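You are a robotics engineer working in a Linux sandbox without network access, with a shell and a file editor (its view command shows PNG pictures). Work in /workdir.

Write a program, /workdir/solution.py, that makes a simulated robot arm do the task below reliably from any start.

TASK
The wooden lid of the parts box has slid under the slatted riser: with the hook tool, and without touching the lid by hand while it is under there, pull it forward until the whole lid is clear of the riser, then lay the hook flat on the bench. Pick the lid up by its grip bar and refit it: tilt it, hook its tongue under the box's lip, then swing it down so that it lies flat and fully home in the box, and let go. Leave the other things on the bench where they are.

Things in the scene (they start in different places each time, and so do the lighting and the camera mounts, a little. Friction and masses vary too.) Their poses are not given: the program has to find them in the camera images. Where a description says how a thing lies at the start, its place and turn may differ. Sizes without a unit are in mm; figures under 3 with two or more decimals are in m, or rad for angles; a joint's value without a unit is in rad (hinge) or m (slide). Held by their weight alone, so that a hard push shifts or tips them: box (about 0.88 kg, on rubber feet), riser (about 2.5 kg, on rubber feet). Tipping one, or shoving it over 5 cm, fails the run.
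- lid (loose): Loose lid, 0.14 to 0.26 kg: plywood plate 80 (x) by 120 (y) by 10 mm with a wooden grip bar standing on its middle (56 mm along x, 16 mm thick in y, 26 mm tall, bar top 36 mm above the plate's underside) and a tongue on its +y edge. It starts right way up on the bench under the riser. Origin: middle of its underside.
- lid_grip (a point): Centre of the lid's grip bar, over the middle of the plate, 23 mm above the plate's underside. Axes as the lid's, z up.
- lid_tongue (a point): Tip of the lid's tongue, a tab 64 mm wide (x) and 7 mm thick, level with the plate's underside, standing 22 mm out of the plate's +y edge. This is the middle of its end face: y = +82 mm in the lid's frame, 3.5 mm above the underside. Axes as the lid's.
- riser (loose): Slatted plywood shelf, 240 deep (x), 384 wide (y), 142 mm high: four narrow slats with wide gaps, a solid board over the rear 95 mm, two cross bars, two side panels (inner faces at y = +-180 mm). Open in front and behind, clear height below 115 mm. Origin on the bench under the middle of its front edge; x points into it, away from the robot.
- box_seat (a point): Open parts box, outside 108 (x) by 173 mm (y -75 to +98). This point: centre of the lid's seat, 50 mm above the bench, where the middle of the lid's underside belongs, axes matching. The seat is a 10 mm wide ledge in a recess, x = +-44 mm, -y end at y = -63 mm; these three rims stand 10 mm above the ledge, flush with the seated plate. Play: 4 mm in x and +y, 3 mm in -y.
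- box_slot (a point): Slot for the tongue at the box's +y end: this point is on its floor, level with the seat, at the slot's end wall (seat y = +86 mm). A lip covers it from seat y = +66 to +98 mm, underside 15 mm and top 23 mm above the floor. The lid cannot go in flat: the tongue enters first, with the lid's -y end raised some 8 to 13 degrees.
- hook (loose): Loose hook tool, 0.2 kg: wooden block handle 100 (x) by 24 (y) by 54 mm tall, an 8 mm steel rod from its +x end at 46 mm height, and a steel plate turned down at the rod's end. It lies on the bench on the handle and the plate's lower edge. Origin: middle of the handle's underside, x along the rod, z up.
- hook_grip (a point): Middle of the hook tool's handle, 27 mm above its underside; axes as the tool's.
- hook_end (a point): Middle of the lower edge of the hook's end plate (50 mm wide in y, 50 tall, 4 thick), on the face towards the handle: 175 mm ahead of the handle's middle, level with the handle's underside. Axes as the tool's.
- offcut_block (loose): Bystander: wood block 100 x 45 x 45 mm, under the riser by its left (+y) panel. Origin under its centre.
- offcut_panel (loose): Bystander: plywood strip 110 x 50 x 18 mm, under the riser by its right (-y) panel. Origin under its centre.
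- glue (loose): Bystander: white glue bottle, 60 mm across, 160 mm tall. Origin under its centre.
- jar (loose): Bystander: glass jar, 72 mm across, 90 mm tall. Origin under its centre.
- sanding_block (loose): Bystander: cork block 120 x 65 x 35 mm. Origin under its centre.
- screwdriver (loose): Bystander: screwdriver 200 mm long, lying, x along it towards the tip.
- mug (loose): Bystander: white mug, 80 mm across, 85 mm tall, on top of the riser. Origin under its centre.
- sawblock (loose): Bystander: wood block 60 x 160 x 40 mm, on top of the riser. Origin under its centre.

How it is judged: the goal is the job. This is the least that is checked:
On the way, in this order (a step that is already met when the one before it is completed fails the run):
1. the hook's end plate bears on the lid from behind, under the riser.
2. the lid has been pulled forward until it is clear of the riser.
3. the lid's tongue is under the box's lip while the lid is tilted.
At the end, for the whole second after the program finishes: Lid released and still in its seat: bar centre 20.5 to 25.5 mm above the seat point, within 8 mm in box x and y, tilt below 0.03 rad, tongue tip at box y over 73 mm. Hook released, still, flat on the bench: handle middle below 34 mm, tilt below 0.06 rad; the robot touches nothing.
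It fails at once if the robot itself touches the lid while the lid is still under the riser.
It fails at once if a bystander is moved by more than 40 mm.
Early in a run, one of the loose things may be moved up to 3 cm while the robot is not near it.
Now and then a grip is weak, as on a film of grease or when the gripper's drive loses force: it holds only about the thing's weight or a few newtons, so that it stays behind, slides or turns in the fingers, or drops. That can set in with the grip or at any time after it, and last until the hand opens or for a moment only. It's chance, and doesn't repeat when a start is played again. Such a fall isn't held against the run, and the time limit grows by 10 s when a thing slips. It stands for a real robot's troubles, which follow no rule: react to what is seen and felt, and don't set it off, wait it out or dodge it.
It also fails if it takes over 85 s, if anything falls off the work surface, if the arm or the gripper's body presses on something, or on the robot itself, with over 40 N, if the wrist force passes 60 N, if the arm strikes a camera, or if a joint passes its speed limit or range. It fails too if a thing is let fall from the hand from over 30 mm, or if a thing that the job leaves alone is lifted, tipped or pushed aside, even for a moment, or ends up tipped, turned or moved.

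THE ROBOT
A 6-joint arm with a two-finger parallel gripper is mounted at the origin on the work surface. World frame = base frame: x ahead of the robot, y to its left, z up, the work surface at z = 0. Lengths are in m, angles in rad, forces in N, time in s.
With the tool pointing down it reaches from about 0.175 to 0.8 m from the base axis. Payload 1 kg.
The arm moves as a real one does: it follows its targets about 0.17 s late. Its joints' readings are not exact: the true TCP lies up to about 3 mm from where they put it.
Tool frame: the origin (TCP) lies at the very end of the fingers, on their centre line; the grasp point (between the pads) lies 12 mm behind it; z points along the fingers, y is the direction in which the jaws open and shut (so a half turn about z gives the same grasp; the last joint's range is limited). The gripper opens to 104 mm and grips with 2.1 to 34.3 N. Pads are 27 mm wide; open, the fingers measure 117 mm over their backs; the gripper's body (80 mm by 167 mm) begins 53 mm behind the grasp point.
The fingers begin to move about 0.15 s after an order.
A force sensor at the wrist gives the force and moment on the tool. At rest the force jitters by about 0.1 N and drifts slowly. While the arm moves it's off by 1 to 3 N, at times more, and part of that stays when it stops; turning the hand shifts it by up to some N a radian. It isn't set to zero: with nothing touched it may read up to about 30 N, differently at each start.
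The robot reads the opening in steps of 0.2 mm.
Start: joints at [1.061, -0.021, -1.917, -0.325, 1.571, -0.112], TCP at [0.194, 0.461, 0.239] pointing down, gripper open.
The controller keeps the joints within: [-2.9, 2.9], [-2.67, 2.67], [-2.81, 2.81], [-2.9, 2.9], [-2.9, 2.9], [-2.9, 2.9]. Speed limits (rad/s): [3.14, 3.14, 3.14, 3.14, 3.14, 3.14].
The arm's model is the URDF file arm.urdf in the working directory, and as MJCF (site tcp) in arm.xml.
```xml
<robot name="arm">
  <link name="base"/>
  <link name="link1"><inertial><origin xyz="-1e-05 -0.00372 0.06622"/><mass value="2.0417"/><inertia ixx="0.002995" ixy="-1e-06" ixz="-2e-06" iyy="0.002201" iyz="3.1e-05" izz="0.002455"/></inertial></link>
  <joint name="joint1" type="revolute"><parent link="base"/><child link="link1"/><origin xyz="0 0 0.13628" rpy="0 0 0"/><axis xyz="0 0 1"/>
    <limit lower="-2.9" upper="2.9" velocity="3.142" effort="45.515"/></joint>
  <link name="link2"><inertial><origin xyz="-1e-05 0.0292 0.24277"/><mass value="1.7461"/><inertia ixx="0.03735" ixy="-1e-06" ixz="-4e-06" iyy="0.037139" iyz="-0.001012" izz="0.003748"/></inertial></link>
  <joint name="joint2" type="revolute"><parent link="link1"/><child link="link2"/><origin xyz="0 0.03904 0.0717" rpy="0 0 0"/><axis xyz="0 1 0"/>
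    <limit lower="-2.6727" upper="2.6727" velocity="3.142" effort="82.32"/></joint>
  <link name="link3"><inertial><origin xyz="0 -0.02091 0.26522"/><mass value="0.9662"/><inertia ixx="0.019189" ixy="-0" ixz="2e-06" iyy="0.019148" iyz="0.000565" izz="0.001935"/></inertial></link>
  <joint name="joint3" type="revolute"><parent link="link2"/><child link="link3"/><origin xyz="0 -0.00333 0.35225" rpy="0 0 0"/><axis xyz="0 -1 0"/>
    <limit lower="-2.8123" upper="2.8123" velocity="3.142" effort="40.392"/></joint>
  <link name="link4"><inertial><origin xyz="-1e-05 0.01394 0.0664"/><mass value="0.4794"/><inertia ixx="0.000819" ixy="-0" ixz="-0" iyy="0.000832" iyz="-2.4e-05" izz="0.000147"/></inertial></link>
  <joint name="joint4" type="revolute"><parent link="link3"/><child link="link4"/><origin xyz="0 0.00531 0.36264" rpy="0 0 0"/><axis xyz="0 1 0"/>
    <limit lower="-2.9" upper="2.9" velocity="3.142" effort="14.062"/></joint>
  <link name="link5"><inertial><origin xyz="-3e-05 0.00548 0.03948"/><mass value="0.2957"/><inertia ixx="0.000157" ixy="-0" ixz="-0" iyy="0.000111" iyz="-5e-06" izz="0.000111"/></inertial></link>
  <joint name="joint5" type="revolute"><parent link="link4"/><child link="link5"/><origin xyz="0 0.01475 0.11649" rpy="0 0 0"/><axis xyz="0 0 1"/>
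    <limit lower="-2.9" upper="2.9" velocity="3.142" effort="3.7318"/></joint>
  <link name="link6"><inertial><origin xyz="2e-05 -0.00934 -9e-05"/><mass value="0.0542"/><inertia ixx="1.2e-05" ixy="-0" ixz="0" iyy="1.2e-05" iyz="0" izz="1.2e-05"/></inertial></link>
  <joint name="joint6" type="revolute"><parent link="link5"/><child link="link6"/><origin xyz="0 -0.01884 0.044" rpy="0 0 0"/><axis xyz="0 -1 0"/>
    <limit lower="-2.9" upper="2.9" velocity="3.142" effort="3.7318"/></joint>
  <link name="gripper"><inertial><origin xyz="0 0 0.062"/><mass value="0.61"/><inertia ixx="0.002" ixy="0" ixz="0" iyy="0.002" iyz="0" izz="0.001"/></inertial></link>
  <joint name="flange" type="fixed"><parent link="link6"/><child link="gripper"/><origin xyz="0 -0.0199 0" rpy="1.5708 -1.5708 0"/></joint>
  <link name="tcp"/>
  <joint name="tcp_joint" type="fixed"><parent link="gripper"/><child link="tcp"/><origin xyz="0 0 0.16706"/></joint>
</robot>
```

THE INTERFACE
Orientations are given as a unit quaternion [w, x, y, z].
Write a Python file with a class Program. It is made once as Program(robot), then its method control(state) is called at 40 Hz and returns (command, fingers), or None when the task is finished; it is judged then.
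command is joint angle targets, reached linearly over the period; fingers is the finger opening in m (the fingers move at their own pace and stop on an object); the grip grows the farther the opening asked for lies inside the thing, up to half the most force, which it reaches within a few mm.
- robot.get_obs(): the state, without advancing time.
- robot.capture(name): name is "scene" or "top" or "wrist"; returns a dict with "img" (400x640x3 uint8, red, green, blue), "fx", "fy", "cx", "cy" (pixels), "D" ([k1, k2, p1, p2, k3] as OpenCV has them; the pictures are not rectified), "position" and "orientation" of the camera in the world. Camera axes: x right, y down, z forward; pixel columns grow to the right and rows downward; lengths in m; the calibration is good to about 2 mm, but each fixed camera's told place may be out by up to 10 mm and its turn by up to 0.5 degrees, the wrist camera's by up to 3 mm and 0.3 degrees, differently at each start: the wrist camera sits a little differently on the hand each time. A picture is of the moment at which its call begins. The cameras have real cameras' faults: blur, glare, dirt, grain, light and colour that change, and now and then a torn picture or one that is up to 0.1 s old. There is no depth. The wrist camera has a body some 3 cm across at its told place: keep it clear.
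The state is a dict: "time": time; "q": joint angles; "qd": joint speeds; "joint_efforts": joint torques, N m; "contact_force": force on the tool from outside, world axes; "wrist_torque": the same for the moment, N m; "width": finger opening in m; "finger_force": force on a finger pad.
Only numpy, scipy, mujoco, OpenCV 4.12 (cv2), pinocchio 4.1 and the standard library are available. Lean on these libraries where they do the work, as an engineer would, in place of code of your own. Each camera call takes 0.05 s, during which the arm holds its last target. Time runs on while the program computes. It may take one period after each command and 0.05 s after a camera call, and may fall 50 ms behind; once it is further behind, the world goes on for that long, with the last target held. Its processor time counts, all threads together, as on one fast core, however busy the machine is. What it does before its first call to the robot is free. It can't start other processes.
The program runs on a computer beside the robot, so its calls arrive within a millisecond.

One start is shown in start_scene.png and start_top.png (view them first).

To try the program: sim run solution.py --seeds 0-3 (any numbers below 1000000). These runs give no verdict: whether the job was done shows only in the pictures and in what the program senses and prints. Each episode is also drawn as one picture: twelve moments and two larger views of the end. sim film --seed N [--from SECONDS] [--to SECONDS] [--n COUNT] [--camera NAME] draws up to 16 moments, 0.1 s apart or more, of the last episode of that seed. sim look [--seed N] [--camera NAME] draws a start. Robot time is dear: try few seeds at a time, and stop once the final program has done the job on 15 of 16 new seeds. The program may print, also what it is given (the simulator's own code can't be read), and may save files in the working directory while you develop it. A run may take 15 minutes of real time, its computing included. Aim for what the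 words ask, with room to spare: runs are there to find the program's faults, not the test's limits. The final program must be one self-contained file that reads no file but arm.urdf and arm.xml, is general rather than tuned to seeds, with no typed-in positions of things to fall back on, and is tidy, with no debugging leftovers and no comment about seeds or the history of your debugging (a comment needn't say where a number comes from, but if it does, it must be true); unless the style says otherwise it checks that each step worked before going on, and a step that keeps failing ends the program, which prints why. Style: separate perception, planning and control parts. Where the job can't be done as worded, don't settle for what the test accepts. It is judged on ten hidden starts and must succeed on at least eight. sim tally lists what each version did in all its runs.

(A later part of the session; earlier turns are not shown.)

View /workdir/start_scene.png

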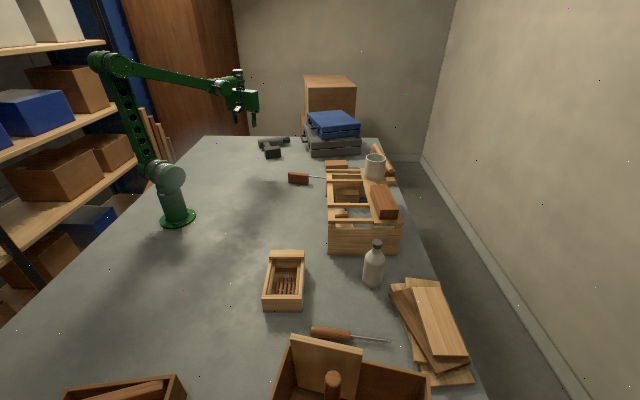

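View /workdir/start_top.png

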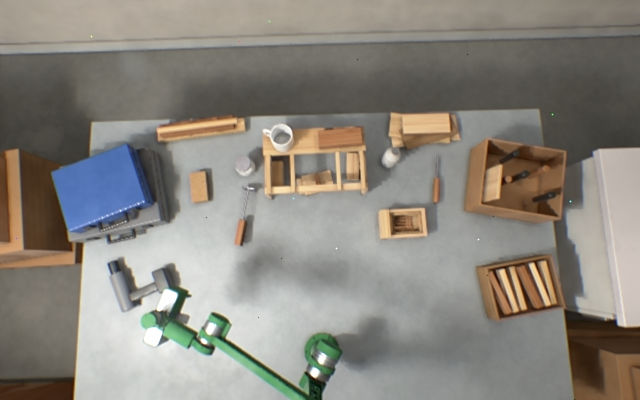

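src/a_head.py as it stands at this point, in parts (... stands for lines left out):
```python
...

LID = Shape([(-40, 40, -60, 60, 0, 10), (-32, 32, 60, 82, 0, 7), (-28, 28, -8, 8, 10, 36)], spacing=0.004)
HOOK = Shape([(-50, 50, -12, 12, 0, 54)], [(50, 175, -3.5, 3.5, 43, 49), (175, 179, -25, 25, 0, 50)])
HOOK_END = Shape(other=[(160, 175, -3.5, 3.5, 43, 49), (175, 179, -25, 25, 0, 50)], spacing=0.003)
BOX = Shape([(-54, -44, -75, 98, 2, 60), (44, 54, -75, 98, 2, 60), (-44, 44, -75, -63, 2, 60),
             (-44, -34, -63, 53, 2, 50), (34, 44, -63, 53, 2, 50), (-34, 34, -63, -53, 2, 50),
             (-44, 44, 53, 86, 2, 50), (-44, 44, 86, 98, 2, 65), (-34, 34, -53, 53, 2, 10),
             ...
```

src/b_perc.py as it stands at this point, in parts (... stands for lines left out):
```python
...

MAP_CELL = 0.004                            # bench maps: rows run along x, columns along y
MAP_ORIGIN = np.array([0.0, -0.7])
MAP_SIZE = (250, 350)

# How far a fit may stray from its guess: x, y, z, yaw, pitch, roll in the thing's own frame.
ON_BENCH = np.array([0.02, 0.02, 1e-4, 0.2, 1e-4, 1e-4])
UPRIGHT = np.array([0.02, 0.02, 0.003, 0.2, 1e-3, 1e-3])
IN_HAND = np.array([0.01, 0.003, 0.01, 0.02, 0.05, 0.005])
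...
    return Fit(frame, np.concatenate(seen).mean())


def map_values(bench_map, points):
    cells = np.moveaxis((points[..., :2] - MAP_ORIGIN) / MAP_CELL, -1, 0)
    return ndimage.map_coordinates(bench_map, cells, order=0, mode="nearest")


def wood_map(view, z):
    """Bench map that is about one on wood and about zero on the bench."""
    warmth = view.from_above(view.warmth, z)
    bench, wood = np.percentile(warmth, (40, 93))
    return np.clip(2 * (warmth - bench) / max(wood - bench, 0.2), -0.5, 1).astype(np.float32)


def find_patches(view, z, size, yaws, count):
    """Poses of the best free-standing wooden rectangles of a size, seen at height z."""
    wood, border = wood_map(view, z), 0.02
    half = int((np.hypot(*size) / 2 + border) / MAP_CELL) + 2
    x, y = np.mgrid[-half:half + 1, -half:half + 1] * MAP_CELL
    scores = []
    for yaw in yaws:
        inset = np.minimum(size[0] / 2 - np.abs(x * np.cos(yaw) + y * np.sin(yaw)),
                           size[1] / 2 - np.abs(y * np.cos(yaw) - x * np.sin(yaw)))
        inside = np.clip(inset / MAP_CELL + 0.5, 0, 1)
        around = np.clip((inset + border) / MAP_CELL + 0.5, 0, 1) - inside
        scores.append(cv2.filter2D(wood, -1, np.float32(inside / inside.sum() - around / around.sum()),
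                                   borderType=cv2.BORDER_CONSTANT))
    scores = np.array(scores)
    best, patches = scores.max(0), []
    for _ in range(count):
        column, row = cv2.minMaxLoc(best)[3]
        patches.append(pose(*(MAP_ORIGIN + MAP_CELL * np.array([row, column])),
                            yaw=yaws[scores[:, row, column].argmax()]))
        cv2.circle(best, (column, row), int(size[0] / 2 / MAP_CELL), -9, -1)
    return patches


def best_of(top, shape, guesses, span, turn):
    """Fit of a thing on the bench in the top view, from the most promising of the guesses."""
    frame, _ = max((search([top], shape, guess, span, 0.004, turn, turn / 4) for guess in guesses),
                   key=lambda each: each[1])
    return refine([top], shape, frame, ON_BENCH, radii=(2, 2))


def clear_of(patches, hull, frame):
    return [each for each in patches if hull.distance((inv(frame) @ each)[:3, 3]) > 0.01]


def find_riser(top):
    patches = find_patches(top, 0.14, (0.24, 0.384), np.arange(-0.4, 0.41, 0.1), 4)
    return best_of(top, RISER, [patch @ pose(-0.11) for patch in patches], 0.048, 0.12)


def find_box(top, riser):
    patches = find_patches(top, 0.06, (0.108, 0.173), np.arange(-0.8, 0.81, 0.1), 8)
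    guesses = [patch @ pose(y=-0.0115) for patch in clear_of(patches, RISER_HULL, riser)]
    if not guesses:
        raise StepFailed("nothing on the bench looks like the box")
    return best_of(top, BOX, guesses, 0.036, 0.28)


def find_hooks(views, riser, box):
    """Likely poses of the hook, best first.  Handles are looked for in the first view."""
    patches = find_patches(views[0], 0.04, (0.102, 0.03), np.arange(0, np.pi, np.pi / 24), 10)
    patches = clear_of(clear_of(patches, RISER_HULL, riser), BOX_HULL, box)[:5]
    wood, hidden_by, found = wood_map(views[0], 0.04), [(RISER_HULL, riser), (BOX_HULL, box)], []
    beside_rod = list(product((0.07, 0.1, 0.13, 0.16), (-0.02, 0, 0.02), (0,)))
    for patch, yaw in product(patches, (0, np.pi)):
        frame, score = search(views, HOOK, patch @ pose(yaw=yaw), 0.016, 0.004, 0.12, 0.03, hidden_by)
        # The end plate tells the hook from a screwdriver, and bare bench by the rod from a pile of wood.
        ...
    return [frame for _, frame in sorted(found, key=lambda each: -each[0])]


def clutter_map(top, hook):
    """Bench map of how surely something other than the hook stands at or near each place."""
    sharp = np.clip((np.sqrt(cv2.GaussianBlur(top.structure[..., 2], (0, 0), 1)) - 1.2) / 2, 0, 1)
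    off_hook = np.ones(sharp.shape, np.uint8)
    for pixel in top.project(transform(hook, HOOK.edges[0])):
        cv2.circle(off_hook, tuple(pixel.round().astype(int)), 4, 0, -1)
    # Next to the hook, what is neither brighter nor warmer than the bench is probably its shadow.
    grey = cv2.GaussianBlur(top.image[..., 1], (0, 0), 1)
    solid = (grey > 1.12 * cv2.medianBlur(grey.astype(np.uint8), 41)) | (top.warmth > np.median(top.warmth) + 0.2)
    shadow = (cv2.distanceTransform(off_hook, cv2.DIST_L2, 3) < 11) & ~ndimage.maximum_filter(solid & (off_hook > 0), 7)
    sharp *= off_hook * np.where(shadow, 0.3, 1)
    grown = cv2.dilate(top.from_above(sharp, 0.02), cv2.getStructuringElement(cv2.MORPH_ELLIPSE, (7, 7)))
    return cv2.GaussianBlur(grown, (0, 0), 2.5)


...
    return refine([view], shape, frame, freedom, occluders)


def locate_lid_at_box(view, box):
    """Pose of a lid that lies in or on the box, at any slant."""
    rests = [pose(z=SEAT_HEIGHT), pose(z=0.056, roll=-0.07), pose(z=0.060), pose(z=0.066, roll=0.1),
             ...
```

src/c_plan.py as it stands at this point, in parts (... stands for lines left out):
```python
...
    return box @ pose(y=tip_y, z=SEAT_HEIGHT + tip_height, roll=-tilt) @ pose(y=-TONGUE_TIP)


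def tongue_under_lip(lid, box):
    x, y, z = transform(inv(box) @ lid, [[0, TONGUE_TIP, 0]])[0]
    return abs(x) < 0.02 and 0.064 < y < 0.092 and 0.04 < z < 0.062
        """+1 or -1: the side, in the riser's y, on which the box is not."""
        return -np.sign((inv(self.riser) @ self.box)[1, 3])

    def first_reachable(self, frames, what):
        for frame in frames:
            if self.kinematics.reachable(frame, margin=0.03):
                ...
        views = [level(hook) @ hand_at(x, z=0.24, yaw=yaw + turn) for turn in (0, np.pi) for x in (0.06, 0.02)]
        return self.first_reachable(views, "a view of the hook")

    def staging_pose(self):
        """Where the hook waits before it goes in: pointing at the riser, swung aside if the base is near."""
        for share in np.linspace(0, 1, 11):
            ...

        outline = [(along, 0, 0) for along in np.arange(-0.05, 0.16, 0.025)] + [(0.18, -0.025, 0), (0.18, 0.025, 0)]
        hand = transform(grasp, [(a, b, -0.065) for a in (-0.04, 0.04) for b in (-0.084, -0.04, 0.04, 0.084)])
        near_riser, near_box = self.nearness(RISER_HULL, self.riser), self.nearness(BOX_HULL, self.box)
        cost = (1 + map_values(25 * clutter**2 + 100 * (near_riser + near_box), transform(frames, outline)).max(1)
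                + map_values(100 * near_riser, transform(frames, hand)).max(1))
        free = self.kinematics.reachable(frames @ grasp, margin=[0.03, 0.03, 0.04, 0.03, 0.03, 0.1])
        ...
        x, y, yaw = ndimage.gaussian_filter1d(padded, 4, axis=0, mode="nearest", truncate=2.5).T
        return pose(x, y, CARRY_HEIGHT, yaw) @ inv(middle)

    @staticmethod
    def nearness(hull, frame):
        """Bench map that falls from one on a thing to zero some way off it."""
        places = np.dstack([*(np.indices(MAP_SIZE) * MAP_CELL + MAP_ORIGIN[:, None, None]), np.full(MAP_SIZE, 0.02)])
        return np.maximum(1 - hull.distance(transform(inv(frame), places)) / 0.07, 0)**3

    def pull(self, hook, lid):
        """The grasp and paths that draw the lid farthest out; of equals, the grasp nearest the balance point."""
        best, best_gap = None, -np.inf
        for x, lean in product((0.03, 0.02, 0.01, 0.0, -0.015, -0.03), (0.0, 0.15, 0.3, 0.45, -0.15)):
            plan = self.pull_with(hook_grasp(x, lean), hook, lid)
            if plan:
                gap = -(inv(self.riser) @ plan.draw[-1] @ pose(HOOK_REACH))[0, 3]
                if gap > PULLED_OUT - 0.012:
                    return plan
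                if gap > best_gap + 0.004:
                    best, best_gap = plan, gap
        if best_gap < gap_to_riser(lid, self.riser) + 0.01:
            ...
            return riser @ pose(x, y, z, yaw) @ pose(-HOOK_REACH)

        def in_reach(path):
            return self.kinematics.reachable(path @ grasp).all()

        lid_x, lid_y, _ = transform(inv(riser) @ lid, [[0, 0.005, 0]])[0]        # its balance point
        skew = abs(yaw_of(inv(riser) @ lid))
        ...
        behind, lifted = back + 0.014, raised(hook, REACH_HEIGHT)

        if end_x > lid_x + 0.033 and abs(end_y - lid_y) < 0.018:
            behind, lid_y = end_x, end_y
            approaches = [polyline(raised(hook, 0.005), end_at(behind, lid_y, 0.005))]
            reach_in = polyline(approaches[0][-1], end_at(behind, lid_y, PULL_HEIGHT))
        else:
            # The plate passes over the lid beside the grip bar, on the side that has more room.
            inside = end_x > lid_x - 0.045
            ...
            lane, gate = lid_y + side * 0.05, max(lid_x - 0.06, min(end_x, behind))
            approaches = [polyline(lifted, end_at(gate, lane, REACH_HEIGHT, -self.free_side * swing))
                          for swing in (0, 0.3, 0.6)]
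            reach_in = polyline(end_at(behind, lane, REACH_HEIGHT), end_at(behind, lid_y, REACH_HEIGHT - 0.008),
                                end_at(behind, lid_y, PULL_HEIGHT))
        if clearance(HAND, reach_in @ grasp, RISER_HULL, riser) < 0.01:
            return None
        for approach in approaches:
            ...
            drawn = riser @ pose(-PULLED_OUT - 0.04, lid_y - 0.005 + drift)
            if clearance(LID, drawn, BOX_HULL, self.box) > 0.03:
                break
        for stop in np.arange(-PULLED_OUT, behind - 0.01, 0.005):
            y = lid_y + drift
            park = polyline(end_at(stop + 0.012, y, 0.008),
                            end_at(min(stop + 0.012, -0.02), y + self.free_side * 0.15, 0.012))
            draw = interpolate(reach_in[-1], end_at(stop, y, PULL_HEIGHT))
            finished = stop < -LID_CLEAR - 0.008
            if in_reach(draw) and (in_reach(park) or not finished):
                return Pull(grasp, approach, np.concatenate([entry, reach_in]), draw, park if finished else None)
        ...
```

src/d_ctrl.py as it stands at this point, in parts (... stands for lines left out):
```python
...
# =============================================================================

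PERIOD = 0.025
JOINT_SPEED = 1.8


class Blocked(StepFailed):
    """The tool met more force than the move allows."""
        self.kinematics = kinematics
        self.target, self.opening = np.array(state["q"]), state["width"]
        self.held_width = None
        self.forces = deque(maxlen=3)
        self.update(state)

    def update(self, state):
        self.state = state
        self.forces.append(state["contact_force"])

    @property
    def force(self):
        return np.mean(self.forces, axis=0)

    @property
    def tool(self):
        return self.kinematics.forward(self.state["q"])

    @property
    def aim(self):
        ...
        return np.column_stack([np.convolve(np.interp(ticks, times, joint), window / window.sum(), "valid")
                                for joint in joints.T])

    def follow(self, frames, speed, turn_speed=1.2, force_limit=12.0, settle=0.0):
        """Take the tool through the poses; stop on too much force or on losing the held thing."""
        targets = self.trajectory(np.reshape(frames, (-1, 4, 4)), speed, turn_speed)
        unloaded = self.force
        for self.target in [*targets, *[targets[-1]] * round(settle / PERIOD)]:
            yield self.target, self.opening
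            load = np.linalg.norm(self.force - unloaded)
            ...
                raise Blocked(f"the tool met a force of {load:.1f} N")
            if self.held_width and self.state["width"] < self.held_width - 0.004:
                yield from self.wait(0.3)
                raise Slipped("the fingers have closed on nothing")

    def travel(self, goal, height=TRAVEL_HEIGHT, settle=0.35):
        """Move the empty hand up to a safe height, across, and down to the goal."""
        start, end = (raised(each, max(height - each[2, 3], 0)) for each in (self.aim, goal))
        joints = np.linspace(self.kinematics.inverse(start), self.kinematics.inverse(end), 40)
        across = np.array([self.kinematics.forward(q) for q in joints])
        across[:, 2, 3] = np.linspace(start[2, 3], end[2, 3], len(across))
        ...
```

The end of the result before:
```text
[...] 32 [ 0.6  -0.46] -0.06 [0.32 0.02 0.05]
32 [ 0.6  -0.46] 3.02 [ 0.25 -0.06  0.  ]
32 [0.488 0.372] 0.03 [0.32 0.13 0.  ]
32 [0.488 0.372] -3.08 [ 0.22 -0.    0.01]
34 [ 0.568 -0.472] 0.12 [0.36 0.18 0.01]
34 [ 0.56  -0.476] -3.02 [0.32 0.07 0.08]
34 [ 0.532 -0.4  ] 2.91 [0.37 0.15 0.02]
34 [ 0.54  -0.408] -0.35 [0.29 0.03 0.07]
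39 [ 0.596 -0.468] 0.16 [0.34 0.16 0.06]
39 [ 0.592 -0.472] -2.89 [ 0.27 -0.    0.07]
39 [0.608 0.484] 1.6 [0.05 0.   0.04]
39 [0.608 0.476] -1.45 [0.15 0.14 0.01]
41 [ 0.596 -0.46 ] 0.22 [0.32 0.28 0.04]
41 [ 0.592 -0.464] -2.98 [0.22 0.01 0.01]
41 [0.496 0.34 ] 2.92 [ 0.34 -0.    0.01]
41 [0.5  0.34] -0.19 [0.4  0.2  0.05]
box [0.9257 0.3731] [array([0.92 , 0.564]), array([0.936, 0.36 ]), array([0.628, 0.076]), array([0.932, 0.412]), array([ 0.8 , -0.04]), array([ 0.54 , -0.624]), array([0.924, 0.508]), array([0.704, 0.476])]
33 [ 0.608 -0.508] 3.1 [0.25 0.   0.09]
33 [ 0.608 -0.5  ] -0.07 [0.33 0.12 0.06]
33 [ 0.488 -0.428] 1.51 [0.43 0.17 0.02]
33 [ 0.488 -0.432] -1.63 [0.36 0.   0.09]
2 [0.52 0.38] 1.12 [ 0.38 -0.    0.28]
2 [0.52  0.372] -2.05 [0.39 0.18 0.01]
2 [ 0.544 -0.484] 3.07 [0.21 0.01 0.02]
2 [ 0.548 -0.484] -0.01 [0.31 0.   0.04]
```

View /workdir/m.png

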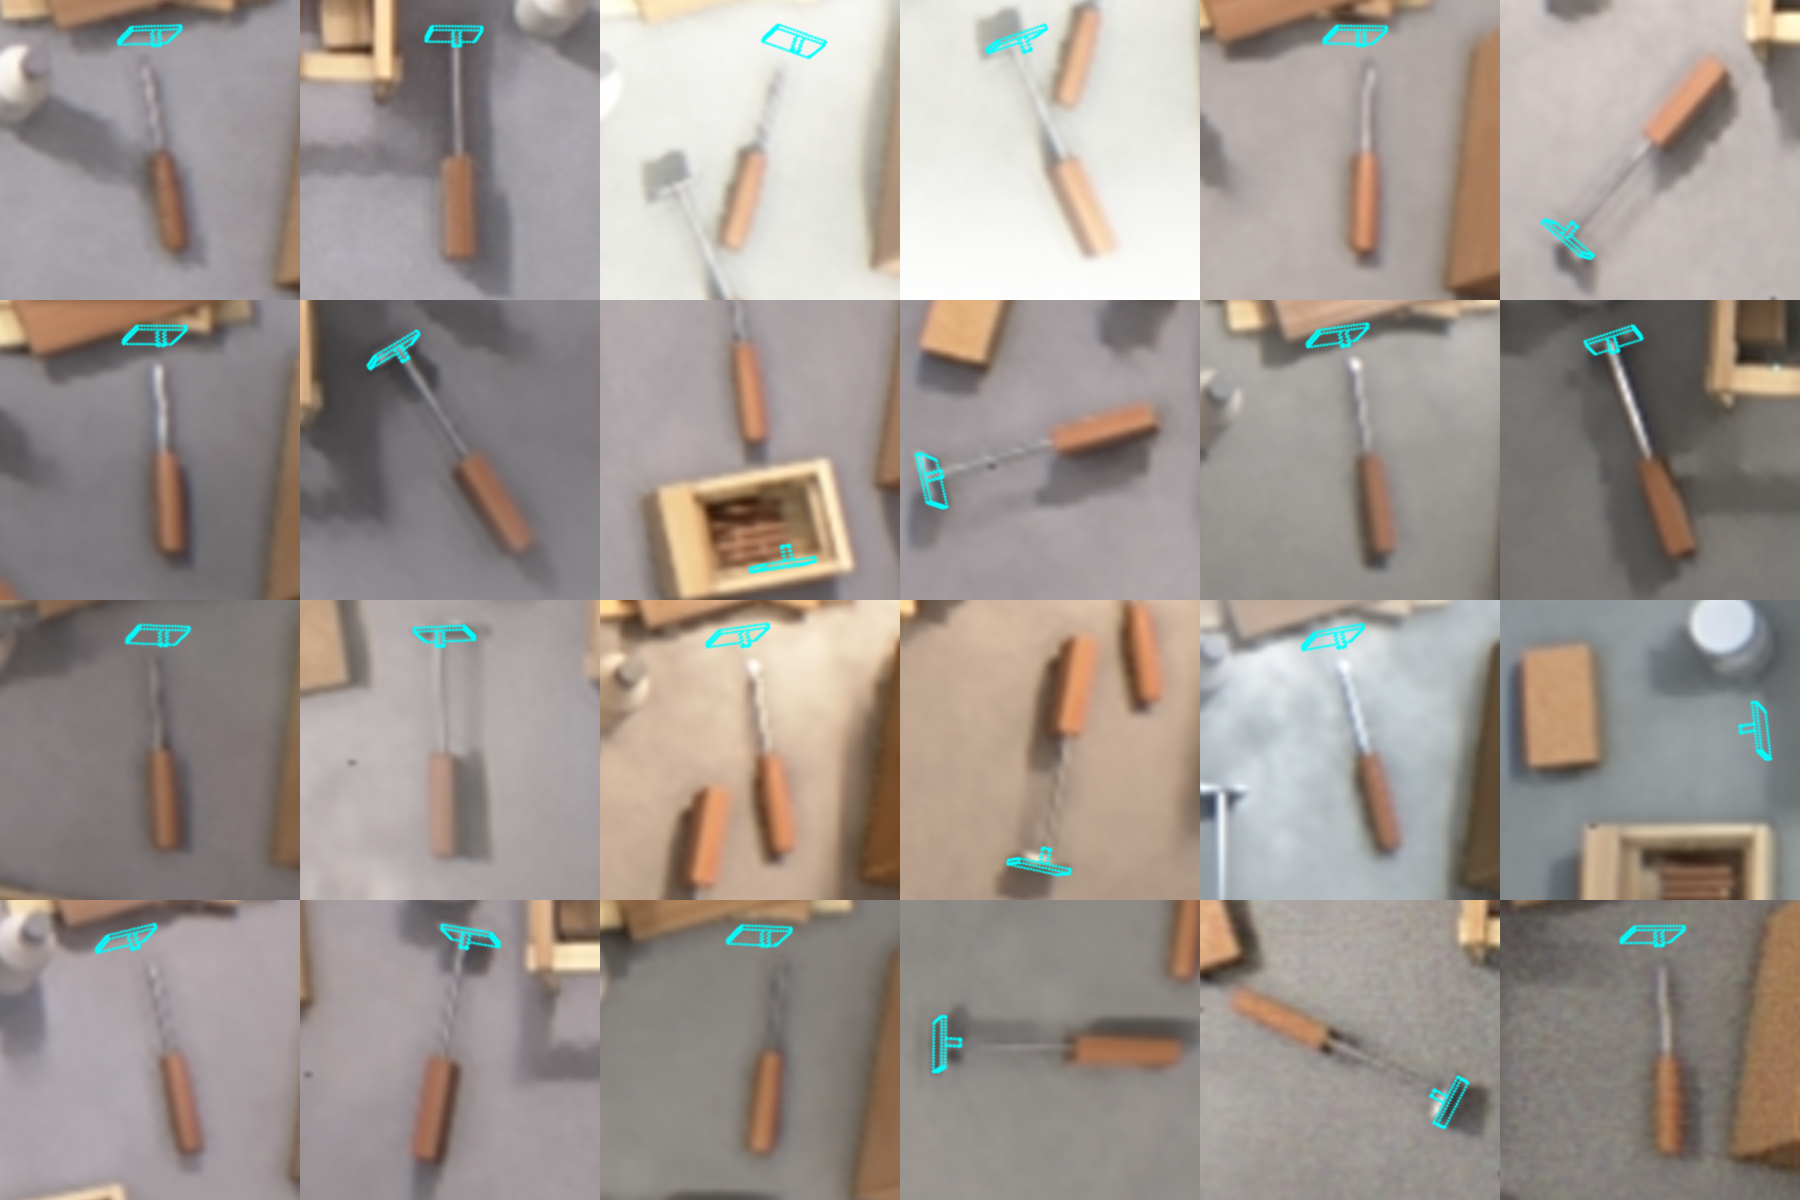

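```bash
cd /workdir; python - <<'E'
from ed import sub
sub('a_head.py','HOOK_END = Shape(other=[(160, 175, -3.5, 3.5, 43, 49), (175, 179, -25, 25, 0, 50)], spacing=0.003)\n','SCREWDRIVER = Shape([(-50, 50, -13, 13, 10, 18)], [(50, 150, -3, 3, 11, 16)])\n')
s=open('src/b_perc.py').read()
a=s.index('def map_values');b=s.index('def clutter_map')
s=s[:a]+'''def map_values(bench_map, points):
    cells = np.moveaxis((points[..., :2] - MAP_ORIGIN) / MAP_CELL, -1, 0)
    return ndimage.map_coordinates(bench_map, cells, order=0, mode="nearest")


def distance_map(hull, frame):
    return hull.distance(transform(inv(frame), MAP_PLACES))


def wood_map(view, z):
    """Bench map that is about one on wood and about zero on the bench."""
    warmth = view.from_above(view.warmth, z)
    bench, wood = np.percentile(warmth[MAP_IN_REACH], (45, 93))
    return np.clip(2 * (warmth - bench) / max(wood - bench, 0.2), -0.5, 1).astype(np.float32)


def find_patches(wood, size, yaws, count, taken=()):
    """Poses of the best free-standing wooden rectangles of a size, in reach and off the taken places."""
    border = 0.02
    half = int((np.hypot(*size) / 2 + border) / MAP_CELL) + 2
    x, y = np.mgrid[-half:half + 1, -half:half + 1] * MAP_CELL
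    scores = []
    for yaw in yaws:
        inset = np.minimum(size[0] / 2 - np.abs(x * np.cos(yaw) + y * np.sin(yaw)),
                           size[1] / 2 - np.abs(y * np.cos(yaw) - x * np.sin(yaw)))
        inside = np.clip(inset / MAP_CELL + 0.5, 0, 1)
        around = np.clip((inset + border) / MAP_CELL + 0.5, 0, 1) - inside
        on, off = (cv2.filter2D(wood, -1, np.float32(mask / mask.sum())) for mask in (inside, around))
        scores.append(on - off - off.clip(0))
    scores = np.array(scores)
    allowed = np.all([MAP_IN_REACH] + [distance_map(*each) > 0.02 for each in taken], axis=0)
    best, patches = np.where(allowed, scores.max(0), -9), []
    for _ in range(count):
        column, row = cv2.minMaxLoc(best)[3]
        patches.append(pose(*MAP_PLACES[row, column, :2], yaw=yaws[scores[:, row, column].argmax()]))
        cv2.circle(best, (column, row), int(size[0] / 2 / MAP_CELL), -9, -1)
    return patches


def best_of(top, shape, guesses, span, turn):
    """Fit of a thing on the bench in the top view, from the most promising of the guesses."""
    frame, _ = max((search([top], shape, guess, span, 0.004, turn, turn / 4) for guess in guesses),
                   key=lambda each: each[1])
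    return refine([top], shape, frame, ON_BENCH, radii=(2, 2))


def find_riser(top):
    patches = find_patches(wood_map(top, 0.14), (0.24, 0.384), np.linspace(-0.36, 0.36, 7), 3)
    return best_of(top, RISER, [patch @ pose(-0.11) for patch in patches], 0.06, 0.16)


def find_box(top, riser):
    patches = find_patches(wood_map(top, 0.06), (0.108, 0.173), np.linspace(-0.8, 0.8, 11), 5, [(RISER_HULL, riser)])
    return best_of(top, BOX, [patch @ pose(y=-0.0115) for patch in patches], 0.036, 0.28)


def find_hooks(views, riser, box):
    """Poses of the things most like the hook, best first.  Handles are looked for in the first view."""
    wood, taken, found = wood_map(views[0], 0.04), [(RISER_HULL, riser), (BOX_HULL, box)], []
    for patch in find_patches(wood, (0.102, 0.03), np.arange(0, np.pi, np.pi / 20), 4, taken):
        found.append(max((search(views, HOOK, patch @ pose(yaw=yaw), 0.016, 0.004, 0.15, 0.03, taken)
                          for yaw in (0, np.pi)), key=lambda each: each[1]))
    return [frame for frame, _ in sorted(found, key=lambda each: -each[1])]


'''+s[b:]
s=s.replace('''MAP_SIZE = (250, 350)
''','''MAP_SIZE = (250, 350)
MAP_PLACES = np.dstack([*(np.indices(MAP_SIZE) * MAP_CELL + MAP_ORIGIN[:, None, None]), np.full(MAP_SIZE, 0.02)])
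MAP_IN_REACH = np.linalg.norm(MAP_PLACES, axis=-1) < 0.82
''')
s=s[:s.index('def locate_lid_at_box')]+'''def locate_hook(view, guess, riser):
    """Pose of the hook in a close view; the quality is zero if a screwdriver explains the picture better."""
    guesses, around = [guess, guess @ pose(yaw=np.pi)], [(RISER, riser)]
    hook = locate(view, HOOK, guesses, around, span=0.06)
    rival = locate(view, SCREWDRIVER, [level(hook.pose)], around, span=0.021, turn=0.09)
    return hook if hook.quality > rival.quality else Fit(hook.pose, 0.0)


def locate_lid_at_box(view, box):
    """Pose of a lid that lies in or on the box, flat or aslant."""
    rests = [pose(z=SEAT_HEIGHT), pose(y=-0.02, z=0.056, roll=-0.07), pose(z=0.060), pose(y=0.02, z=0.064, roll=0.15),
             pose(-0.015, z=0.055, pitch=0.125), pose(0.015, z=0.055, pitch=-0.125),
             pose(y=0.07, z=0.072, roll=0.1), pose(y=-0.06, z=0.06, roll=-0.08)]
    fits = []
    for rest in rests:
        frame, _ = search([view], LID, box @ rest, 0.03, 0.002, 0.2, 0.04, [(BOX_LIP, box)])
        fits.append(refine([view], LID, frame, FREE, [(BOX_LIP, box)], radii=(6, 3, 2)))
    return max(fits, key=lambda fit: fit.quality)


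'''
open('src/b_perc.py','w').write(s)

sub('c_plan.py','''        near_riser, near_box = self.nearness(RISER_HULL, self.riser), self.nearness(BOX_HULL, self.box)
''','''        near_riser, near_box = (np.maximum(1 - distance_map(*each) / 0.07, 0)**3
                                for each in ((RISER_HULL, self.riser), (BOX_HULL, self.box)))
''','''    @staticmethod
    def nearness(hull, frame):
        """Bench map that falls from one on a thing to zero some way off it."""
        places = np.dstack([*(np.indices(MAP_SIZE) * MAP_CELL + MAP_ORIGIN[:, None, None]), np.full(MAP_SIZE, 0.02)])
        return np.maximum(1 - hull.distance(transform(inv(frame), places)) / 0.07, 0)**3

''','','(0.0, 0.15, 0.3, 0.45, -0.15)','(0.3, 0.45, 0.15, 0.0, -0.15, 0.65)',
'''def tongue_under_lip(''','''def lid_is_home(lid, box):
    """Whether the lid lies in the recess rather than on a rim, allowing for the camera's error."""
    seated = inv(box @ pose(z=SEAT_HEIGHT)) @ lid
    x, y, z = seated[:3, 3]
    corners = transform(seated, list(product((-0.04, 0.04), (-0.06, 0.06), (0,))))
    return np.abs(corners[:, 0]).max() < 0.0455 and -0.0045 < y < 0.006 and z < 0.0035 and tilt_of(seated) < 0.045


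def tongue_under_lip(''',
'''            return self.kinematics.reachable(path @ grasp).all()
''','''            return (self.kinematics.reachable(path @ grasp).all()
                    and clearance(HAND, path[::4] @ grasp, BOX_HULL, self.box) > 0.008)
''')

sub('d_ctrl.py','''        self.forces = deque(maxlen=3)
''','''        self.loads = deque(maxlen=12)
''','''        self.forces.append(state["contact_force"])

    @property
    def force(self):
        return np.mean(self.forces, axis=0)

    @property
    def tool(self):
        return self.kinematics.forward(self.state["q"])
''','''        self.tool = self.kinematics.forward(state["q"])
        self.loads.append([*state["contact_force"], state["wrist_torque"] @ self.tool[:3, 1]])

    @property
    def force(self):
        return np.array(self.loads)[-3:, :3].mean(0)

    @property
    def burden(self):
        """Vertical force and moment about the jaws' axis, well smoothed: they change when a held thing sags."""
        return np.median(np.array(self.loads)[:, 2:], axis=0)
''','''force_limit=12.0, settle=0.0):
        """Take the tool through the poses; stop on too much force or on losing the held thing."""''',
'''force_limit=12.0, settle=0.0, weigh=False):
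        """Take the tool through the poses; stop on too much force or on losing the held thing.

        With `weigh`, also stop if the held thing comes to rest on something.  The sensor is
        noisy in motion, so the arm pauses to make sure.
        """''','unloaded = self.force\n','unloaded, burden = self.force, self.burden\n',
'''                raise Slipped("the fingers have closed on nothing")
''','''                raise Slipped("the fingers have closed on nothing")
            if weigh and (np.abs(self.burden - burden) > BURDEN_CHANGE).any():
                yield from self.wait(0.6)
                if (np.abs(self.burden - burden) > 0.85 * BURDEN_CHANGE).any():
                    raise Slipped("it no longer hangs free in the fingers")
''','JOINT_SPEED = 1.8\n','JOINT_SPEED = 1.8\nBURDEN_CHANGE = np.array([1.3, 0.13])       # N and N m\n')

s=open('src/e_task.py').read()
a=s.index('    def survey');b=s.index('    # ---- holding')
s=s[:a]+'''    def survey(self):
        yield from self.arm.wait(PERIOD)
        self.top = self.view("top")
        riser = self.checked(find_riser(self.top), "riser")
        box = self.checked(find_box(self.top, riser), "box")
        self.planner = Planner(self.arm.kinematics, riser, box)

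    def look_at_hook(self):
        """Measure the hook's pose: where it was left, else where the fixed cameras or a high view suggest."""
        self.arm.opening = HOOK_OPENING
        riser, box = self.planner.riser, self.planner.box
        if self.hook is not None and (yield from self.confirm_hook([self.hook])):
            return
        if (yield from self.confirm_hook(find_hooks([self.view("top"), self.view("scene")], riser, box)[:2])):
            return
        for viewpoint in self.planner.overviews():
            yield from self.arm.travel(viewpoint)
            if (yield from self.confirm_hook(find_hooks([self.view("wrist")], riser, box)[:1])):
                return
        raise StepFailed("the hook is not to be seen")

    def confirm_hook(self, guesses):
        for guess in guesses:
            viewpoint = self.planner.hook_viewpoint(guess)
            if viewpoint is not None:
                yield from self.arm.travel(viewpoint)
                fit = locate_hook(self.view("wrist"), guess, self.planner.riser)
                if fit.quality > GOOD_FIT:
                    self.hook = level(fit.pose)
                    return True
        return False

    def look_under_riser(self):
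        riser = level(self.planner.riser)
        self.arm.opening = 0.1
        yield from self.arm.travel(riser @ hand_at(0.05, -0.018, TRAVEL_HEIGHT, lean=0.25))
        view = self.view("wrist")
        riser = self.planner.riser = self.checked(locate(view, RISER, [riser], span=0.06, turn=0.15), "riser")
        guesses = [level(riser) @ pose(x) for x in (-0.05, 0.05, 0.13)]
        self.lid = self.checked(locate(view, LID, guesses, [(RISER, riser)], span=0.066, turn=0.6), "lid")

    def look_at_lid(self):
        """Fit of the lid on the bench near where it is thought to be."""
        self.arm.opening = LID_OPENING
        lid = level(self.lid)
        yield from self.arm.travel(lid @ hand_at(-0.035, -0.008, 0.17, lean=0.2), 0.17)
        around = [(RISER, self.planner.riser), (BOX, self.planner.box), (HOOK, self.hook)]
        return locate(self.view("wrist"), LID, [lid], around, span=0.06, turn=0.6)

    def view_box(self):
        self.arm.opening = LID_OPENING
        yield from self.arm.travel(level(self.planner.box) @ hand_at(-0.05, -0.006, 0.135, lean=0.2), 0.135)
        return self.view("wrist")

    def look_at_box(self):
        view = yield from self.view_box()
        self.planner.box = self.checked(locate(view, BOX, [level(self.planner.box)], span=0.06), "box")

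    def look_at_lid_in_box(self):
        """Fit of the lid in or on the box; the box's pose is brought up to date too."""
        view = yield from self.view_box()
        lid = locate_lid_at_box(view, self.planner.box)
        covered = [(LID, lid.pose)] if lid.quality > GOOD_FIT else []
        box = locate(view, BOX, [self.planner.box], covered, span=0.006, turn=0.06)
        if box.quality > GOOD_FIT:
            self.planner.box = box.pose
        return lid

'''+s[b:]
a=s.index('    def check_grip');b=s.index('class Program')
s=s[:a]+'''    def slip(self):
        """How the held thing has moved in the hand, in its own frame; raises Slipped if it is not seen there."""
        expected = self.arm.tool @ self.held.in_tool
        fit = refine([self.view("wrist")], self.held.shape, expected, IN_HAND, radii=(10, 5, 2))
        if fit.quality < 0.6 * self.held.quality:
            raise Slipped("it is no longer where it was in the fingers")
        return inv(expected) @ fit.pose

    def let_go(self, opening):
        yield from self.arm.release(opening)
        self.held = None
        yield from self.arm.follow(raised(self.arm.aim, 0.045), speed=0.2)

    # ---- the hook -----------------------------------------------------------

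    def pick_hook(self, grasp, height):
        """Grip the hook and lift it, making sure by its weight that it has come along."""
        empty = self.arm.burden[0]
        yield from self.pick(HOOK, self.hook, grasp, 0.024, HOOK_OPENING, 0.16)
        yield from self.arm.follow(raised(self.arm.aim, height), speed=0.1, settle=0.45)
        if empty - self.arm.burden[0] < 0.35 * HOOK_WEIGHT:
            raise Slipped("the hook has stayed on the bench")

    def check_hook_grip(self):
        ends = np.array([[0, 0, 0], [HOOK_REACH, 0, 0]])
        moved = np.linalg.norm(transform(self.slip(), ends) - ends, axis=1).max()
        if moved > 0.014:
            raise Slipped(f"the hook has moved {1000 * moved:.0f} mm in the fingers")

    def put_hook_down(self):
        """Set the hook on the bench where it is, let go and draw back."""
        if self.held:
            self.arm.held_width = None
            drop = self.held.picked_at[2, 3] - self.arm.aim[2, 3]
            yield from self.arm.lower_to_touch(raised(self.arm.aim, drop), speed=0.03, force=6.0)
            self.hook = level(self.held_pose)
        if self.arm.aim[2, 3] < 0.1:
            yield from self.let_go(HOOK_OPENING)

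    def stage_hook(self):
        """Carry the hook to the front of the riser, with a new grasp if one turn of the wrist is not enough."""
        for _ in range(3):
            yield from self.look_at_hook()
            if self.clutter is None:
                self.clutter = clutter_map(self.top, self.hook)
            grasp = self.planner.carry_grasp(self.hook)
            path = self.planner.carry_path(self.hook, grasp, self.clutter)
            yield from self.pick_hook(grasp, CARRY_HEIGHT)
            yield from self.arm.follow(path @ grasp, speed=0.2, turn_speed=1.5, force_limit=7.0, settle=0.1)
            yield from self.put_hook_down()
            if abs(yaw_of(inv(self.planner.staging_pose()) @ self.hook)) < 0.8:
                return
        raise StepFailed("the hook cannot be turned to face the riser")

    def pull_lid_out(self):
        """Pull until the lid is clear; near the base that takes a second stroke with a new grasp."""
        for _ in range(4):
            fit = None if self.lid is None else (yield from self.look_at_lid())
            if fit and fit.quality > 0.65:
                self.lid = fit.pose
            else:
                yield from self.look_under_riser()
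            if self.hook_parked and gap_to_riser(self.lid, self.planner.riser) > LID_CLEAR:
                return
            yield from self.stroke()
        raise StepFailed("the lid is still under the riser")

    def stroke(self):
        """Reach behind the lid with the hook, draw it forward and put the hook down."""
        yield from self.look_at_hook()
        plan = self.planner.pull(self.hook, level(self.lid))
        self.hook_parked = False
        yield from self.pick_hook(plan.grasp, plan.approach[0, 2, 3])
        yield from self.arm.follow(plan.approach @ plan.grasp, speed=0.12, force_limit=7.0, settle=0.45)
        self.check_hook_grip()
        yield from self.arm.follow(plan.reach_in @ plan.grasp, speed=0.08, force_limit=6.0, weigh=True)
        yield from self.arm.follow(plan.draw[0] @ plan.grasp, speed=0.05, force_limit=6.0, settle=0.15)
        try:
            yield from self.arm.follow(plan.draw @ plan.grasp, speed=0.08, force_limit=10.0, settle=0.1)
        finally:
            self.lid = level(self.held_pose) @ pose(HOOK_REACH - 0.04, -0.005)
        if plan.park is not None:
            yield from self.arm.follow(plan.park @ plan.grasp, speed=0.12, force_limit=7.0)
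        yield from self.put_hook_down()
        if plan.park is not None:
            yield from self.look_at_hook()
            self.hook_parked = abs((inv(self.lid) @ self.hook @ pose(HOOK_REACH))[1, 3]) > 0.1

    # ---- the lid ------------------------------------------------------------

    def refit_lid(self):
        if self.lid_mislaid:
            yield from self.find_lid()
        if not (self.lid_hooked and lid_is_home(self.lid, self.planner.box)):
            yield from self.pick(LID, self.lid, LID_GRASP, 0.016, LID_OPENING, 0.135)
            self.lid_mislaid = True
            if not tongue_under_lip(self.lid, self.planner.box):
                yield from self.bring_lid_to_slot()
            yield from self.seat_lid()
            yield from self.find_lid()
            if not lid_is_home(self.lid, self.planner.box):
                raise StepFailed("the lid does not lie flat in its seat")

    def find_lid(self):
        """Measure the pose of the lid after letting go of it, at the box or on the bench."""
        looks = [self.look_at_lid_in_box, self.look_at_lid]
        if BOX_HULL.distance((inv(self.planner.box) @ level(self.lid))[:3, 3]) > 0.01:
            looks.reverse()
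        fits = [(yield from looks[0]())]
        if fits[0].quality < 0.65:
            fits.append((yield from looks[1]()))
        self.lid = self.checked(max(fits, key=lambda fit: fit.quality), "lid")
        self.lid_mislaid = False

    def move_lid(self, path, **manner):
        yield from self.arm.follow(path @ inv(self.held.in_tool), **manner)

    def lid_has_slipped(self):
        """Look at the lid in the hand; if it has moved, take note of how it sits now."""
        change = self.slip()
        if np.linalg.norm(change[:3, 3]) < 0.0015 and tilt_of(change) < 0.035:
            return False
        self.held = self.held._replace(in_tool=self.held.in_tool @ change)
        return True

    def bring_lid_to_slot(self):
        """Carry the lid over the box and lower it, tilted, until its tongue is in front of the slot."""
        box = self.planner.box
        yield from self.arm.follow(raised(self.arm.aim, CARRY_HEIGHT), speed=0.08, force_limit=7.0, settle=0.3)
        if self.lid_has_slipped():
            raise Slipped("the lid slides in the fingers")
        yield from self.move_lid(self.planner.lid_carry(self.held_pose, tilted_lid(box, 0.057, 0.026)),
                                 speed=0.22, force_limit=9.0, settle=0.35)
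        if self.lid_has_slipped():
            self.report("the lid has shifted in the fingers; allowing for that")
            yield from self.move_lid(tilted_lid(box, 0.057, 0.026), speed=0.05)
        yield from self.move_lid(tilted_lid(box, 0.059, 0.003), speed=0.04, force_limit=5.0, settle=0.15)

    def seat_lid(self):
        """Slide the tongue under the lip, swing the lid down about the tongue's end and let go."""
        box = self.planner.box
        tip_y = (inv(box) @ self.held_pose @ pose(y=TONGUE_TIP))[1, 3]
        slide = polyline(tilted_lid(box, tip_y, 0.0025), tilted_lid(box, 0.0825, 0.002))
        yield from self.move_lid(slide, speed=0.02, turn_speed=0.2, force_limit=5.0, settle=0.2)
        self.lid_hooked = True
        swing = tilted_lid(box, 0.083, np.linspace(0.002, 0.0015, 10), np.linspace(INSERT_TILT, 0, 10))
        yield from self.move_lid(swing, speed=0.02, turn_speed=0.15, force_limit=6.0, settle=0.2)
        yield from self.arm.lower_to_touch(raised(self.arm.aim, -0.004), speed=0.006, force=2.0)
        self.lid = self.held_pose
        yield from self.let_go(LID_OPENING)

    def put_lid_down(self):
        """Lower the lid on to whatever is under it, let go and draw back."""
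        self.lid_mislaid = True
        if self.held:
            self.arm.held_width = None
            if self.arm.state["width"] > 0.01:
                at_box = clearance(LID, level(self.held_pose, 0.02), BOX_HULL, self.planner.box) == 0
                drop = at_box * SEAT_HEIGHT + self.planner.box[2, 3] - self.held_pose[2, 3]
                yield from self.arm.lower_to_touch(raised(self.arm.aim, drop), speed=0.02)
            self.lid = self.held_pose
        yield from self.let_go(LID_OPENING)


'''+s[b:]
s=s.replace('''        self.planner = self.top = self.hook = self.lid = self.held = None
        self.hook_guesses = []
''','''        self.planner = self.top = self.clutter = self.held = None
        self.hook = self.lid = None     # latest known poses
        self.hook_parked = False        # seen lying on the bench, beside the pulled-out lid
        self.lid_mislaid = False        # handled since its pose was last measured
        self.lid_hooked = False         # its tongue has been put under the lip
''').replace('''            yield from self.attempt("refitting''','''            yield from self.attempt("measuring the box", self.look_at_box)
            yield from self.attempt("refitting''').replace('HOOK_OPENING = 0.056','HOOK_WEIGHT = 2.0\nHOOK_OPENING = 0.056')
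open('src/e_task.py','w').write(s)

sub('b_perc.py','''    """Bench map of how surely something other than the hook stands at or near each place."""
''','''    """Bench map of how surely something other than the hook stands at or near each place.

    The map is shifted to put the hook at its given pose, which takes out the camera's own error.
    """
    seen, _ = search([top], HOOK, hook, 0.056, 0.004, 0.21, 0.03)
''','transform(hook, HOOK.edges[0])','transform(seen, HOOK.edges[0])',
'return cv2.GaussianBlur(grown, (0, 0), 2.5)','return ndimage.shift(cv2.GaussianBlur(grown, (0, 0), 2.5), (hook - seen)[:2, 3] / MAP_CELL, order=1)')
s=open('src/c_plan.py').read()
a=s.index('    def first_reachable');b=s.index('    def staging_pose')
s=s[:a]+'''    def hook_viewpoint(self, hook):
        """A tool pose from which the wrist camera sees the whole hook, or None if there is none."""
        for yaw, x in product((0, np.pi), (0.06, 0.02)):
            frame = hook @ hand_at(x, z=0.245, yaw=yaw)
            if self.kinematics.reachable(frame, margin=[0.03] * 5 + [0.2]):
                return frame
        return None

    def overviews(self):
        """High tool poses from which the wrist camera sees each half of the arm's reach."""
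        return [pose(yaw=side * 0.5) @ hand_at(0.45, z=0.38, lean=0.25) for side in (self.free_side, -self.free_side)]

'''+s[b:]
open('src/c_plan.py','w').write(s)
sub('c_plan.py','''            behind, lid_y = end_x, end_y
            approaches = [polyline(raised(hook, 0.005), end_at(behind, lid_y, 0.005))]
            reach_in = polyline(approaches[0][-1], end_at(behind, lid_y, PULL_HEIGHT))
''','''            behind, lid_y = end_x, end_y        # the plate is behind the lid already
            approaches = [polyline(raised(hook, 0.008), end_at(behind, lid_y, 0.008))]
            reach_in = approaches[0][-1:]
''','''end_at(behind, lid_y, REACH_HEIGHT - 0.008),
                                end_at(behind, lid_y, PULL_HEIGHT))
        if clearance(HAND, reach_in @ grasp, RISER_HULL, riser) < 0.01:''','''end_at(behind, lid_y, REACH_HEIGHT - 0.008))
        deepest = interpolate(reach_in[-1], end_at(behind, lid_y, PULL_HEIGHT))
        if clearance(HAND, deepest @ grasp, RISER_HULL, riser) < 0.01 or not in_reach(reach_in):''',
'draw = interpolate(reach_in[-1],','draw = interpolate(deepest[-1],',
'''        for stop in np.arange(-PULLED_OUT, behind - 0.01, 0.005):
            y = lid_y + drift
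''','''        y, stops = lid_y + drift, np.arange(min(-PULLED_OUT, behind), behind + 0.001, 0.005)
        for stop in stops[self.kinematics.reachable(end_at(stops, y, PULL_HEIGHT) @ grasp)]:
''','''                if gap > PULLED_OUT - 0.012:
                    return plan
''','''                if plan.park is not None:
                    return plan
''','finished = stop < -LID_CLEAR - 0.008','finished = stop < -LID_CLEAR - 0.012')
E
sh build.sh; python t3.py > t3.txt; grep -v flip t3.txt; awk '{print $1,$2,$5,$6}' t3.txt| xargs
```

View /workdir/m.png

```text
3 no grasp of the hook lets the arm pull the lid out
5 no grasp of the hook lets the arm pull the lid out
6 no grasp of the hook lets the arm pull the lid out
7 no grasp of the hook lets the arm pull the lid out
11 no grasp of the hook lets the arm pull the lid out
12 no grasp of the hook lets the arm pull the lid out
18 no grasp of the hook lets the arm pull the lid out
19 no grasp of the hook lets the arm pull the lid out
21 no grasp of the hook lets the arm pull the lid out
22 no grasp of the hook lets the arm pull the lid out
26 no grasp of the hook lets the arm pull the lid out
28 no grasp of the hook lets the arm pull the lid out
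29 no grasp of the hook lets the arm pull the lid out
33 no grasp of the hook lets the arm pull the lid out
34 no grasp of the hook lets the arm pull the lid out
35 no grasp of the hook lets the arm pull the lid out
38 no grasp of the hook lets the arm pull the lid out
41 no grasp of the hook lets the arm pull the lid out
43 no grasp of the hook lets the arm pull the lid out
48 no grasp of the hook lets the arm pull the lid out
1 [1.14 0.33 0.28] 2 [0.93 0.24 0.8 3 no the hook 4 [0.88 0.82 0.32] 5 no the hook 6 no the hook 7 no the hook 8 [0.83 0.28 0.34] 9 [1.05 0.76 0.31] 10 [0.94 0.24 0.27] 11 no the hook 12 no the hook 13 [1.11 0.23 0.72] 14 [0.97 0.81 0.29] 15 [0.94 0.25 0.27] 16 [1. 0.23 0.74] 17 [0.93 0.21 0.31] 18 no the hook 19 no the hook 20 [0.95 0.86 0.79] 21 no the hook 22 no the hook 23 [0.98 0.29 0.23] 24 [0.98 0.26 0.27] 25 [1.02 0.27 0.29] 26 no the hook 27 [0.9 0.83 0.27] 28 no the hook 29 no the hook 30 [1. 0.32 0.21] 31 [0.99 0.21 0.31] 32 [0.93 0.28 0.4 33 no the hook 34 no the hook 35 no the hook 36 [1.03 0.28 0.25] 37 [0.98 0.22 0.26] 38 no the hook 39 [0.89 0.8 0.21] 40 [0.99 0.17 0.36] 41 no the hook 42 [0.97 0.24 0.2 43 no the hook 44 [0.96 0.24 0.29] 45 [0.95 0.71 0.29] 46 [1. 0.21 0.27] 47 [0.8 0.27 0.23] 48 no the hook
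```

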